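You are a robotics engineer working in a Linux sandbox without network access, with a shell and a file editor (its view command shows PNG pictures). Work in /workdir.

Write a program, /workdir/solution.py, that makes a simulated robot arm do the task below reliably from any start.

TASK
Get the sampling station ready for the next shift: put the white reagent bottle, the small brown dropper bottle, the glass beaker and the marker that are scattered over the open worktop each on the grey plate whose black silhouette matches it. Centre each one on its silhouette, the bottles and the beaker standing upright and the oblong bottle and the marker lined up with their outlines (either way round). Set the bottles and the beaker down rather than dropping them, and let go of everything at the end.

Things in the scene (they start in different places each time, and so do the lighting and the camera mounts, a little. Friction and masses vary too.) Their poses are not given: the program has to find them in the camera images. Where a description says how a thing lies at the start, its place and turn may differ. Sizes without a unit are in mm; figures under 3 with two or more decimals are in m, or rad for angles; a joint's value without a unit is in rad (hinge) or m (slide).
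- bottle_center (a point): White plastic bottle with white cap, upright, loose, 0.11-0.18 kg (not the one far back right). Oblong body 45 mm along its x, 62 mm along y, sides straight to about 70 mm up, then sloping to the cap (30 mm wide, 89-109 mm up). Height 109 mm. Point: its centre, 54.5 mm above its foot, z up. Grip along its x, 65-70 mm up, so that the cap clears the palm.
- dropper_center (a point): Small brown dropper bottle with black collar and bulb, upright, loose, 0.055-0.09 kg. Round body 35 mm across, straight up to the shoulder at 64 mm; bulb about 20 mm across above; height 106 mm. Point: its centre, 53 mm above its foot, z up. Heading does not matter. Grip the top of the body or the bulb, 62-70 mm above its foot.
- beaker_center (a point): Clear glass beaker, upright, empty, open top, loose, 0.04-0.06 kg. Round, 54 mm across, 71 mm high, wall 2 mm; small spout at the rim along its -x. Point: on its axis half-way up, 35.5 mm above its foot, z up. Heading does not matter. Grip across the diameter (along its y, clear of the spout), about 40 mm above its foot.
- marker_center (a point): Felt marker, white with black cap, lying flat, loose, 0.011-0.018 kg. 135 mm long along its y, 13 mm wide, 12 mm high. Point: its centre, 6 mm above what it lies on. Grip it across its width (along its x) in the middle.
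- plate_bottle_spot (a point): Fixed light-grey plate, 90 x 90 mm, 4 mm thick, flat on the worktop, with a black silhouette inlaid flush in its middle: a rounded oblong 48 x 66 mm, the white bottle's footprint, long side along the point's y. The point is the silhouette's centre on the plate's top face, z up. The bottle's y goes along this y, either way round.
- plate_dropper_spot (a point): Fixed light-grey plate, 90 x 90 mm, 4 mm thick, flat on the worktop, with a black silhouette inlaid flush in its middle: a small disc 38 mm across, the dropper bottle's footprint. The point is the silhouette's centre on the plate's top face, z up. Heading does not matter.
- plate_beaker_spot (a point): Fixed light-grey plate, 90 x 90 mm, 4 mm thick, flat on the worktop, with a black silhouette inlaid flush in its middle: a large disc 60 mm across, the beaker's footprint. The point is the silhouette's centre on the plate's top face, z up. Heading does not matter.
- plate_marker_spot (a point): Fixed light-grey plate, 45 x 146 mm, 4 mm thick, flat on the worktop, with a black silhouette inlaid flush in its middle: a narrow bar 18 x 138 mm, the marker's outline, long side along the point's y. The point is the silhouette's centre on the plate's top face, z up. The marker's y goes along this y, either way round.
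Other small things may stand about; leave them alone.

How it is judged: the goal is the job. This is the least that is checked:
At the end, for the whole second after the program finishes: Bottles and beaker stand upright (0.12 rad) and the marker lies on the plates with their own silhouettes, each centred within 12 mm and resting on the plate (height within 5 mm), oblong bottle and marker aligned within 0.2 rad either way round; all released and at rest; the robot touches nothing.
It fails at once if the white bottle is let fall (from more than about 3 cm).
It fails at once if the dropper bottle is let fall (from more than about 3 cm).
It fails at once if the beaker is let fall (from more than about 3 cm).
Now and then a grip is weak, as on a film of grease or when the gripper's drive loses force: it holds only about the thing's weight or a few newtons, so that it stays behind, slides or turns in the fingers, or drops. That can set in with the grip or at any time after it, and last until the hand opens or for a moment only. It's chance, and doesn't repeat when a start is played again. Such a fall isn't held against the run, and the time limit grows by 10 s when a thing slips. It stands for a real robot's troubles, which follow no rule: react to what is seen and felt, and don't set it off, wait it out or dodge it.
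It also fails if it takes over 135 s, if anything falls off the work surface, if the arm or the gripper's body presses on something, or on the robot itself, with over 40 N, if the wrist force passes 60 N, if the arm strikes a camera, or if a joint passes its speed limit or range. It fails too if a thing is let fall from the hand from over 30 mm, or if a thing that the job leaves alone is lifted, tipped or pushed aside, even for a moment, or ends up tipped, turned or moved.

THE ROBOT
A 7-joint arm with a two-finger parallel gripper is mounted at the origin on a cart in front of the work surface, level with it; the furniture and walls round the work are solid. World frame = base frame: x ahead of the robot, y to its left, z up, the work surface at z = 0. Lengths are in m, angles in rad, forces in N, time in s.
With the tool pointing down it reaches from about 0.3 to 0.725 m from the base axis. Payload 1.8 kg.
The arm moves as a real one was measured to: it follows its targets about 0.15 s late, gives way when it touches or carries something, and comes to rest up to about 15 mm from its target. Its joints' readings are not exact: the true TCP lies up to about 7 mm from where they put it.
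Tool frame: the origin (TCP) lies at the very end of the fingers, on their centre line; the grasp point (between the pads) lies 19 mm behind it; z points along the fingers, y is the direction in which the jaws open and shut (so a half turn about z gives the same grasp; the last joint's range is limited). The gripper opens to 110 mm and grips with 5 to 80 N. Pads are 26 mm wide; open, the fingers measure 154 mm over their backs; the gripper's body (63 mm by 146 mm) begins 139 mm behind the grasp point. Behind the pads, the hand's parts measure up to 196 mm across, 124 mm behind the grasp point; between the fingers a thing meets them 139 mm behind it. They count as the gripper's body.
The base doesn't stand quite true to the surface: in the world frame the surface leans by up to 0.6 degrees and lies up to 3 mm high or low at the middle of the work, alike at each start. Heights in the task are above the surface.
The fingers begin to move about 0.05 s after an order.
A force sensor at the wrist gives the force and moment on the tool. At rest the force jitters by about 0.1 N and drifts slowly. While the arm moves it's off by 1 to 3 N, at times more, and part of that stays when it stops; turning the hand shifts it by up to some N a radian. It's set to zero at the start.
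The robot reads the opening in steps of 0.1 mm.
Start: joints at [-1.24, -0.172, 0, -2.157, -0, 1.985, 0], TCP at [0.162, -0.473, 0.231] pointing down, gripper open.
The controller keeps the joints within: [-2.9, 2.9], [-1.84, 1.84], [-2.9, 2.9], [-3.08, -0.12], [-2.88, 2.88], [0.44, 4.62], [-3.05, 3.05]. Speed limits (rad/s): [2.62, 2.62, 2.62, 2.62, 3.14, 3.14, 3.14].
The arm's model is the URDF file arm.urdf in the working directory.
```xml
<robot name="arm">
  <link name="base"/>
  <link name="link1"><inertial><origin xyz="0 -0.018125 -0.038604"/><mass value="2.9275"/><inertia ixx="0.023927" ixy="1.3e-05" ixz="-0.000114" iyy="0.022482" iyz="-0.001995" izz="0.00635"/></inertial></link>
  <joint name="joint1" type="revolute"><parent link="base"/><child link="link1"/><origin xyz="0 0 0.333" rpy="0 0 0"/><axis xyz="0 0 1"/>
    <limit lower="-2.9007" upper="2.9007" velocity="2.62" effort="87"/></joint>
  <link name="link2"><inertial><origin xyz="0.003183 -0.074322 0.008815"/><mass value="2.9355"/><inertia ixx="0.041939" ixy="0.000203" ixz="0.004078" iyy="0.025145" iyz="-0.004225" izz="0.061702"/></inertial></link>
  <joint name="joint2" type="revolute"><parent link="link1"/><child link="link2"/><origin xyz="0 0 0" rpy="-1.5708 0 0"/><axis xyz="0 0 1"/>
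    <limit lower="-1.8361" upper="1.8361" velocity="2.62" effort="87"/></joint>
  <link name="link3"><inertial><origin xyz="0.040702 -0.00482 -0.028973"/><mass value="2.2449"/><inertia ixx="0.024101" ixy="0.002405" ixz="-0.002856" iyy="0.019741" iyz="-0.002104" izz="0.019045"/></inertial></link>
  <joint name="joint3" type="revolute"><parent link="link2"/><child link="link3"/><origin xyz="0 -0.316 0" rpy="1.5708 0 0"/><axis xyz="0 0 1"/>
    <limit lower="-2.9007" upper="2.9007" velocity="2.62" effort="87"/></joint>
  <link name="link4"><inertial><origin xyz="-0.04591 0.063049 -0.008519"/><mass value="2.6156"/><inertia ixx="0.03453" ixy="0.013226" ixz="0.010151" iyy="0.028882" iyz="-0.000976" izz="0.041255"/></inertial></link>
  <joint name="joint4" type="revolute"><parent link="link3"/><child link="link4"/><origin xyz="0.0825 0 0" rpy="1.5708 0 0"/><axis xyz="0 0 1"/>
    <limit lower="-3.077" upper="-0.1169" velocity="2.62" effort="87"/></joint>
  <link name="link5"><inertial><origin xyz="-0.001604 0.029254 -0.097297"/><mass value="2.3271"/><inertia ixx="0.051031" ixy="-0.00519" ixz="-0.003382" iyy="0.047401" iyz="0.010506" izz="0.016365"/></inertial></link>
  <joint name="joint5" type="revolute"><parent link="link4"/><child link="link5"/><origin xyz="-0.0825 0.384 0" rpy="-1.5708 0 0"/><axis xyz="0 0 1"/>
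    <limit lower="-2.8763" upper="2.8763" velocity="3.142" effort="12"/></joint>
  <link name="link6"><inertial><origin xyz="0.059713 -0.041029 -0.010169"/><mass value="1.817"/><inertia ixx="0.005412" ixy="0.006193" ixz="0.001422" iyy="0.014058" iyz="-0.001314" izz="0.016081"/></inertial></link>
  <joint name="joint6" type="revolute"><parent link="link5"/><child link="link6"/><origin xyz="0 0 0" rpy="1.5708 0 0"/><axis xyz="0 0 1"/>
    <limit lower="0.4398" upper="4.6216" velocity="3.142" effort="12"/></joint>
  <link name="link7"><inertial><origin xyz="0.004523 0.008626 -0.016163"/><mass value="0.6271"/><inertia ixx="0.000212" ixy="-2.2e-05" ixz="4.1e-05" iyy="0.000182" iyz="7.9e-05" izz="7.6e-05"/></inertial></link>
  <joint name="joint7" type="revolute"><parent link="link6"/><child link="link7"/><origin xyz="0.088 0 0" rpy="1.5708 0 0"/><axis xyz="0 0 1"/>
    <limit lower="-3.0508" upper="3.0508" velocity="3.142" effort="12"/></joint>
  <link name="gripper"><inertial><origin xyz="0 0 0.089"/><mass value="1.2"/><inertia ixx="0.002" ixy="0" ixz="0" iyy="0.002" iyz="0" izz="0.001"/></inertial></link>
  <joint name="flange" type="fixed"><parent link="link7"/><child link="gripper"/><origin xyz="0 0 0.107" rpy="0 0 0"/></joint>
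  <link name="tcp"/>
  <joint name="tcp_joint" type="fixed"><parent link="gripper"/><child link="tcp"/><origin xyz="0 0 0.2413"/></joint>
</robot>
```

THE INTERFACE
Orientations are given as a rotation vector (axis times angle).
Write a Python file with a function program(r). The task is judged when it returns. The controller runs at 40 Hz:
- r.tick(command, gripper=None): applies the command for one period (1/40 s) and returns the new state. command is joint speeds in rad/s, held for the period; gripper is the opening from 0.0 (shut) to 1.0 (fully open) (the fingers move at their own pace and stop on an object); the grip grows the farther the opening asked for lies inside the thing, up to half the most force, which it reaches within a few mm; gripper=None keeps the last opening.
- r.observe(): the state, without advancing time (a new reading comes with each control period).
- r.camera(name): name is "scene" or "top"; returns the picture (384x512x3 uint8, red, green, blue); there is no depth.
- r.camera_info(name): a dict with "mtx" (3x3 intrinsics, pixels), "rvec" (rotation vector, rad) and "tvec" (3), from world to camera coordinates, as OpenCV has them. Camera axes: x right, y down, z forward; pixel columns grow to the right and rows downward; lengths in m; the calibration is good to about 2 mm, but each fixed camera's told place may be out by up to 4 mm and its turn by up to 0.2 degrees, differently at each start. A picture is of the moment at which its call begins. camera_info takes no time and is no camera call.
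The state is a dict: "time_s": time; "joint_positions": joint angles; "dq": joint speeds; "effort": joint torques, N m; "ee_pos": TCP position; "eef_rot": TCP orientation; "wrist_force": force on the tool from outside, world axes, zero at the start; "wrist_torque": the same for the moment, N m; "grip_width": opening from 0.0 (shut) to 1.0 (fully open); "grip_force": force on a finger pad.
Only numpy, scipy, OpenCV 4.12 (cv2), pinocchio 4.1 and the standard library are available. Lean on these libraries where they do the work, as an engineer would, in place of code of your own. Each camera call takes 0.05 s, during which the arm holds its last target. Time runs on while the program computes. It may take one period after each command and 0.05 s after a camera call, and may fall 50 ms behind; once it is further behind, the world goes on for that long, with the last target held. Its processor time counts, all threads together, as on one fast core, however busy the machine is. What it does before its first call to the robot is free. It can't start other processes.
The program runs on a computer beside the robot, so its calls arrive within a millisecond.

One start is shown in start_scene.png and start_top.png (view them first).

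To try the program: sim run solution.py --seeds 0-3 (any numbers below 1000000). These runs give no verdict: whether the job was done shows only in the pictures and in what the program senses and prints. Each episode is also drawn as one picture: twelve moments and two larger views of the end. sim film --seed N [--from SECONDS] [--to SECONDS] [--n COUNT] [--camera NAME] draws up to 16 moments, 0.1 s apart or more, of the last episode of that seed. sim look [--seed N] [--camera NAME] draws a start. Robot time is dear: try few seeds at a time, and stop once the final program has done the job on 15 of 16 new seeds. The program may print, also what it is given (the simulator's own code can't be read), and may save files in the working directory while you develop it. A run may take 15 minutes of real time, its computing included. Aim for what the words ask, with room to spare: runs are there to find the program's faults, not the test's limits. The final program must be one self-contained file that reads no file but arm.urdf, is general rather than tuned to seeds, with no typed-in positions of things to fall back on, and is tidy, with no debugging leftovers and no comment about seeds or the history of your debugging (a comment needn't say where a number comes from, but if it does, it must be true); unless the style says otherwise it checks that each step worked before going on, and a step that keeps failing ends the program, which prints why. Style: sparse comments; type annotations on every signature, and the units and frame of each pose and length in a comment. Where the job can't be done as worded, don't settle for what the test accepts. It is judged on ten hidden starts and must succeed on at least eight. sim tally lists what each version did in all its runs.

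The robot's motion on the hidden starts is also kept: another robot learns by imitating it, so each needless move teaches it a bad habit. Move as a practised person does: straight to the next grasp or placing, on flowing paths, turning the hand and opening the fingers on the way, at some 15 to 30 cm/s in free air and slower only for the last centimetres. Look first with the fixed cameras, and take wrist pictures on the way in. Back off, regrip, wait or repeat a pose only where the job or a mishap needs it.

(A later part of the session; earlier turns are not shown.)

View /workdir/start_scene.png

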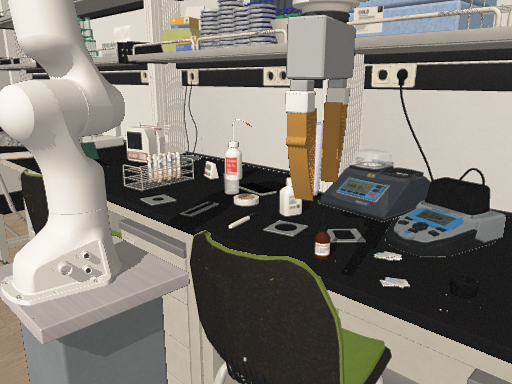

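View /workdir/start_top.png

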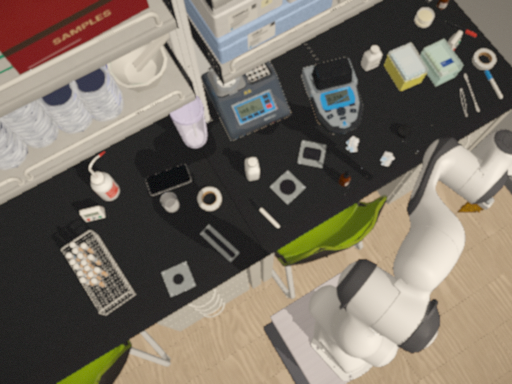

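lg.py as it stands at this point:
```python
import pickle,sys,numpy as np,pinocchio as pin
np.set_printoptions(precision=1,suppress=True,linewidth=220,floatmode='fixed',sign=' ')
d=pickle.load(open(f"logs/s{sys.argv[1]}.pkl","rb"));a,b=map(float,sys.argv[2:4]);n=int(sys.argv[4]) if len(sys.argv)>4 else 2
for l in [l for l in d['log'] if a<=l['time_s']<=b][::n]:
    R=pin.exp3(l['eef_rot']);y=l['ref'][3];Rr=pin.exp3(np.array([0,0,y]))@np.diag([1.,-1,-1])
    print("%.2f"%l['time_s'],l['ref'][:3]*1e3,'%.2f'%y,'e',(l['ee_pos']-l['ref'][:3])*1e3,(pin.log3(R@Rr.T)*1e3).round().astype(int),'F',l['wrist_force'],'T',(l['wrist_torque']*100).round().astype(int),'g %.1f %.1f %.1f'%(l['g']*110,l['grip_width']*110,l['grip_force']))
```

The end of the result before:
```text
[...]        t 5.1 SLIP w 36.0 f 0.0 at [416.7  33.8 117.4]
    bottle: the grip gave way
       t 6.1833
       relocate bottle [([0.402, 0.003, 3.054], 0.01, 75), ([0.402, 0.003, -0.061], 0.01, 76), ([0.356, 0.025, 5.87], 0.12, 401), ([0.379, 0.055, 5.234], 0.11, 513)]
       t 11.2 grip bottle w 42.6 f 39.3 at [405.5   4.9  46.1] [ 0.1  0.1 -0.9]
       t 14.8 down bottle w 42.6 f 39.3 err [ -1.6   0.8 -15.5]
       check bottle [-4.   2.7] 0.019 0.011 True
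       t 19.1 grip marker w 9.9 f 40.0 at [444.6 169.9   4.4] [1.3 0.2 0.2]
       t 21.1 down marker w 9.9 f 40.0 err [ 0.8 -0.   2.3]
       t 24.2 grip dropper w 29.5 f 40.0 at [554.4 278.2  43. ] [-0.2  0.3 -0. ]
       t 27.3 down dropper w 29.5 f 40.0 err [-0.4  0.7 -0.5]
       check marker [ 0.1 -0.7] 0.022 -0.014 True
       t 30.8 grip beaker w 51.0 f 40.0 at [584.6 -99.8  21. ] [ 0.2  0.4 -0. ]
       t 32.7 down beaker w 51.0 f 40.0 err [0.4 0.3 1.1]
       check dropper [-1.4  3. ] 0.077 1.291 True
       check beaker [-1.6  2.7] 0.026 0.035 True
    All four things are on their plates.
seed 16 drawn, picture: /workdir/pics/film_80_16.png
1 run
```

```bash
cd /workdir; python lg.py 16 11 11.8 4 | cut -c1-150;  python lg.py 16 13.6 15.3 2 | cut -c1-150; sim film --seed 6 --from 8 --to 32 --n 16 --camera scene
```

View /workdir/pics/film_80_16.png

```text
11.00 [ 405.4    4.9   47.0] -1.63 e [ 0.0 -0.3 -1.6] [ 1  3  5] F [-1.0  0.0  0.2] T [ 2  1  2] g 45.7 53.4 0.0
11.10 [ 405.4    4.9   47.0] -1.63 e [ 0.1 -0.3 -1.4] [ 1  3  5] F [-0.5 -0.4 -0.6] T [  0 -13   2] g 36.7 44.6 2.6
11.20 [ 405.4    4.9   47.0] -1.63 e [ 0.3 -0.0 -0.9] [ 0  2  5] F [-0.5  0.3 -1.0] T [-1 -4  1] g 4.5 42.6 39.3
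11.30 [ 405.4    4.9   47.2] -1.63 e [-0.2  0.3 -1.0] [ 0  1  5] F [-0.6  0.1 -1.2] T [ 1 -3  1] g 0.0 42.6 39.3
11.40 [ 405.4    4.9   49.4] -1.63 e [-0.4  0.4 -3.0] [ 0  1  5] F [-0.6  0.4 -1.7] T [ 1  2  1] g 0.0 42.6 39.3
11.50 [ 405.4    4.9   56.6] -1.63 e [ 0.7  0.4 -8.1] [ 0 -3  5] F [-0.2  0.2 -2.6] T [  0 -11   2] g 0.0 42.6 39.3
11.60 [ 405.4    4.9   69.4] -1.63 e [  0.3   0.4 -13.7] [ 0 -4  5] F [-1.4 -0.2 -3.3] T [ 1  3  1] g 0.0 42.6 39.3
11.70 [ 405.4    5.1   84.9] -1.63 e [  0.3   0.2 -15.0] [ 0 -2  5] F [-0.4 -0.3 -2.3] T [ 0 -1  1] g 0.0 42.6 39.3
11.80 [ 405.2    8.7   98.9] -1.63 e [  0.8  -3.1 -11.1] [ 0 -2  6] F [-0.3 -0.1 -1.2] T [-6 -6  2] g 0.0 42.6 39.3
13.60 [ 486.7  364.3   59.3] -1.81 e [-0.7  0.2  3.3] [-7  9  0] F [-0.6 -0.0 -0.9] T [ 3 -6  3] g 0.0 42.6 39.3
13.65 [ 486.7  364.4   57.9] -1.81 e [-0.4  0.6  4.4] [-5  7  0] F [-1.0  0.3 -0.3] T [ 5 -7  2] g 0.0 42.6 39.3
13.70 [ 486.7  364.4   56.5] -1.81 e [-0.6  0.7  5.0] [-4  6  1] F [-1.2  0.2 -0.4] T [ 7 -4  3] g 0.0 42.6 39.3
13.75 [ 486.7  364.5   55.1] -1.81 e [-1.2  0.7  5.1] [-4  5  1] F [-0.6  0.3 -0.4] T [ 5 -3  2] g 0.0 42.6 39.3
13.80 [ 486.7  364.5   53.7] -1.81 e [-1.9  0.4  4.7] [-4  6  2] F [-1.1  0.1 -0.9] T [ 3  0  3] g 0.0 42.6 39.3
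13.85 [ 486.7  364.5   52.3] -1.81 e [-2.4  0.2  4.1] [-4  6  2] F [-1.0  0.1 -0.9] T [ 4  2  3] g 0.0 42.6 39.3
13.90 [ 486.8  364.5   50.9] -1.81 e [-2.7 -0.0  3.6] [-4  6  2] F [-1.2 -0.3 -0.4] T [ 3  2  2] g 0.0 42.6 39.3
13.95 [ 486.8  364.6   49.5] -1.81 e [-2.7 -0.0  3.1] [-4  5  2] F [-1.1 -0.3 -1.3] T [ 2  0  2] g 0.0 42.6 39.3
14.00 [ 486.8  364.6   48.1] -1.81 e [-2.6  0.0  2.8] [-4  5  2] F [-1.5 -0.1 -1.3] T [ 3 -1  3] g 0.0 42.6 39.3
14.05 [ 486.8  364.6   46.7] -1.81 e [-2.5  0.1  2.7] [-4  5  2] F [-1.3 -0.2 -1.3] T [ 3 -1  3] g 0.0 42.6 39.3
14.10 [ 486.8  364.6   45.3] -1.81 e [-2.3  0.3  2.7] [-4  5  2] F [-1.2  0.1 -1.1] T [ 4 -2  2] g 0.0 42.6 39.3
14.15 [ 486.8  364.6   43.9] -1.81 e [-2.1  0.4  2.8] [-3  4  2] F [-1.1 -0.1 -0.8] T [ 6 -1  2] g 0.0 42.6 39.3
14.20 [ 486.8  364.6   42.5] -1.81 e [-2.0  0.5  2.8] [-3  4  2] F [-0.9  0.5 -1.0] T [ 4 -2  2] g 0.0 42.6 39.3
14.25 [ 486.8  364.6   41.1] -1.81 e [-1.9  0.5  2.9] [-3  4  2] F [-1.0  0.3 -0.7] T [ 4 -1  2] g 0.0 42.6 39.3
14.30 [ 486.8  364.6   39.7] -1.81 e [-1.9  0.6  3.0] [-3  4  2] F [-1.3  0.0 -1.3] T [ 3 -2  3] g 0.0 42.6 39.3
14.35 [ 486.8  364.6   38.4] -1.81 e [-1.8  0.6  2.9] [-3  4  2] F [-1.5  0.5 -0.8] T [ 4 -1  3] g 0.0 42.6 39.3
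14.40 [ 486.8  364.6   37.1] -1.81 e [-1.9  0.6  2.8] [-3  4  2] F [-1.4  0.6 -1.0] T [ 3  0  3] g 0.0 42.6 39.3
14.45 [ 486.8  364.6   36.0] -1.81 e [-1.8  0.6  2.5] [-3  3  2] F [-1.2  0.2 -1.2] T [ 3 -1  3] g 0.0 42.6 39.3
14.50 [ 486.8  364.6   35.2] -1.81 e [-1.8  0.6  2.0] [-3  3  2] F [-1.4  0.8 -1.3] T [ 4  0  3] g 0.0 42.6 39.3
14.55 [ 486.8  364.6   34.6] -1.81 e [-1.8  0.7  1.5] [-2  3  2] F [-1.1  0.5 -1.5] T [ 3 -1  2] g 0.0 42.6 39.3
14.60 [ 486.8  364.6   34.3] -1.81 e [-1.7  0.7  1.0] [-2  3  2] F [-1.4  0.0 -1.3] T [ 4 -1  2] g 0.0 42.6 39.3
14.65 [ 486.8  364.6   34.2] -1.81 e [-1.6  0.7  0.7] [-2  3  2] F [-1.4  0.2 -1.0] T [ 3  1  4] g 0.0 42.6 39.3
14.70 [ 486.8  364.6   34.1] -1.81 e [-1.6  0.8  0.5] [-2  3  2] F [-1.3  0.3 -1.1] T [ 5  1  3] g 0.0 42.6 39.3
14.75 [ 486.8  364.6   34.1] -1.81 e [-1.6  0.8  0.5] [-2  3  2] F [-1.2  0.4 -0.8] T [ 4  1  3] g 0.0 42.6 39.3
14.80 [ 486.8  364.6   34.1] -1.81 e [-1.5  0.9  0.5] [-2  3  2] F [-1.2  0.1 -1.0] T [ 5  0  3] g 43.1 42.6 39.3
14.85 [ 486.8  364.6   34.1] -1.81 e [-1.5  0.9  0.5] [-2  3  2] F [-1.3  0.3 -0.8] T [ 4  0  2] g 47.6 43.1 21.7
14.90 [ 486.8  364.6   34.1] -1.81 e [-1.5  0.9  0.5] [-2  2  2] F [-1.5  0.3 -0.2] T [ 5  3  4] g 52.1 45.5 0.2
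14.95 [ 486.8  364.6   34.1] -1.81 e [-1.3  1.0  0.6] [-2  2  2] F [-1.3  0.3  0.6] T [ 5  0  3] g 56.6 49.3 0.0
15.00 [ 486.8  364.6   34.1] -1.81 e [-1.1  1.1  0.6] [-1  2  2] F [-1.2  0.4  0.0] T [ 4  1  2] g 61.1 53.4 0.0
15.05 [ 486.8  364.6   34.1] -1.81 e [-1.0  1.2  0.7] [-1  1  2] F [-1.3  0.1  0.2] T [ 4 -1  2] g 65.6 57.9 0.0
15.10 [ 486.8  364.6   34.1] -1.81 e [-0.9  1.3  0.7] [-1  1  2] F [-1.3  0.2  0.2] T [ 4  1  3] g 70.1 62.3 0.0
15.15 [ 486.8  364.6   34.1] -1.81 e [-0.9  1.3  0.7] [-1  1  2] F [-1.3  0.1  0.2] T [ 2  0  3] g 74.6 66.8 0.0
15.20 [ 486.8  364.6   34.2] -1.81 e [-0.9  1.3  0.7] [-1  1  2] F [-1.4  0.4  0.4] T [ 4  1  2] g 73.1 71.3 0.0
15.25 [ 486.8  364.6   34.5] -1.81 e [-0.9  1.3  0.3] [-1  1  2] F [-1.3  0.1  0.3] T [ 4  1  2] g 71.6 72.7 0.0
15.30 [ 486.8  364.6   35.6] -1.81 e [-0.9  1.3 -0.7] [-1  1  2] F [-1.1  0.2  0.2] T [ 4  0  3] g 70.1 72.1 0.0
picture: /workdir/pics/part_1_6.png
```

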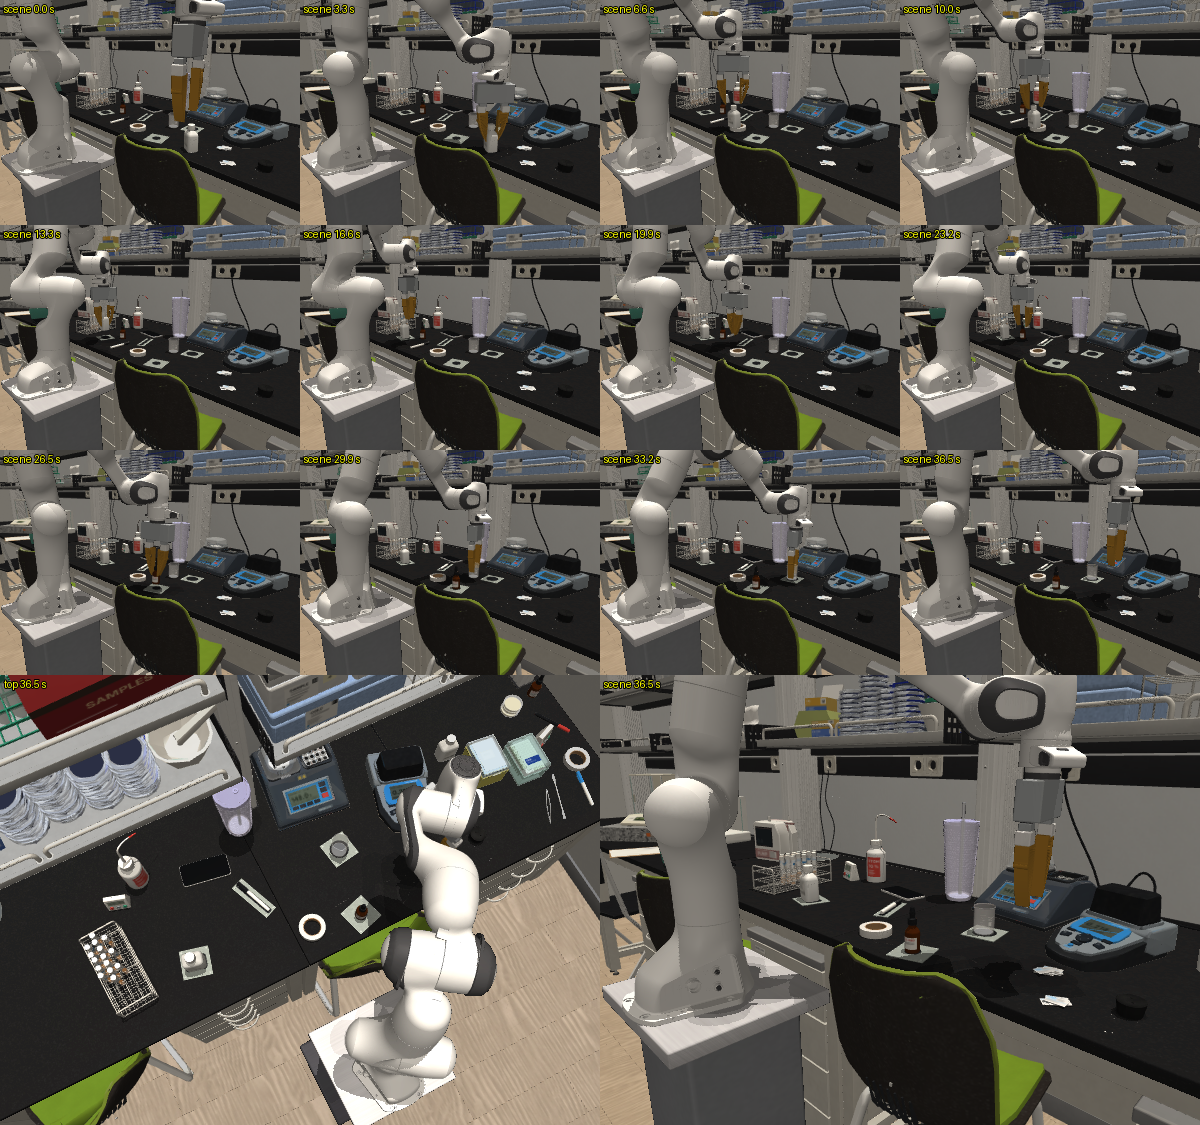

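View /workdir/pics/part_1_6.png

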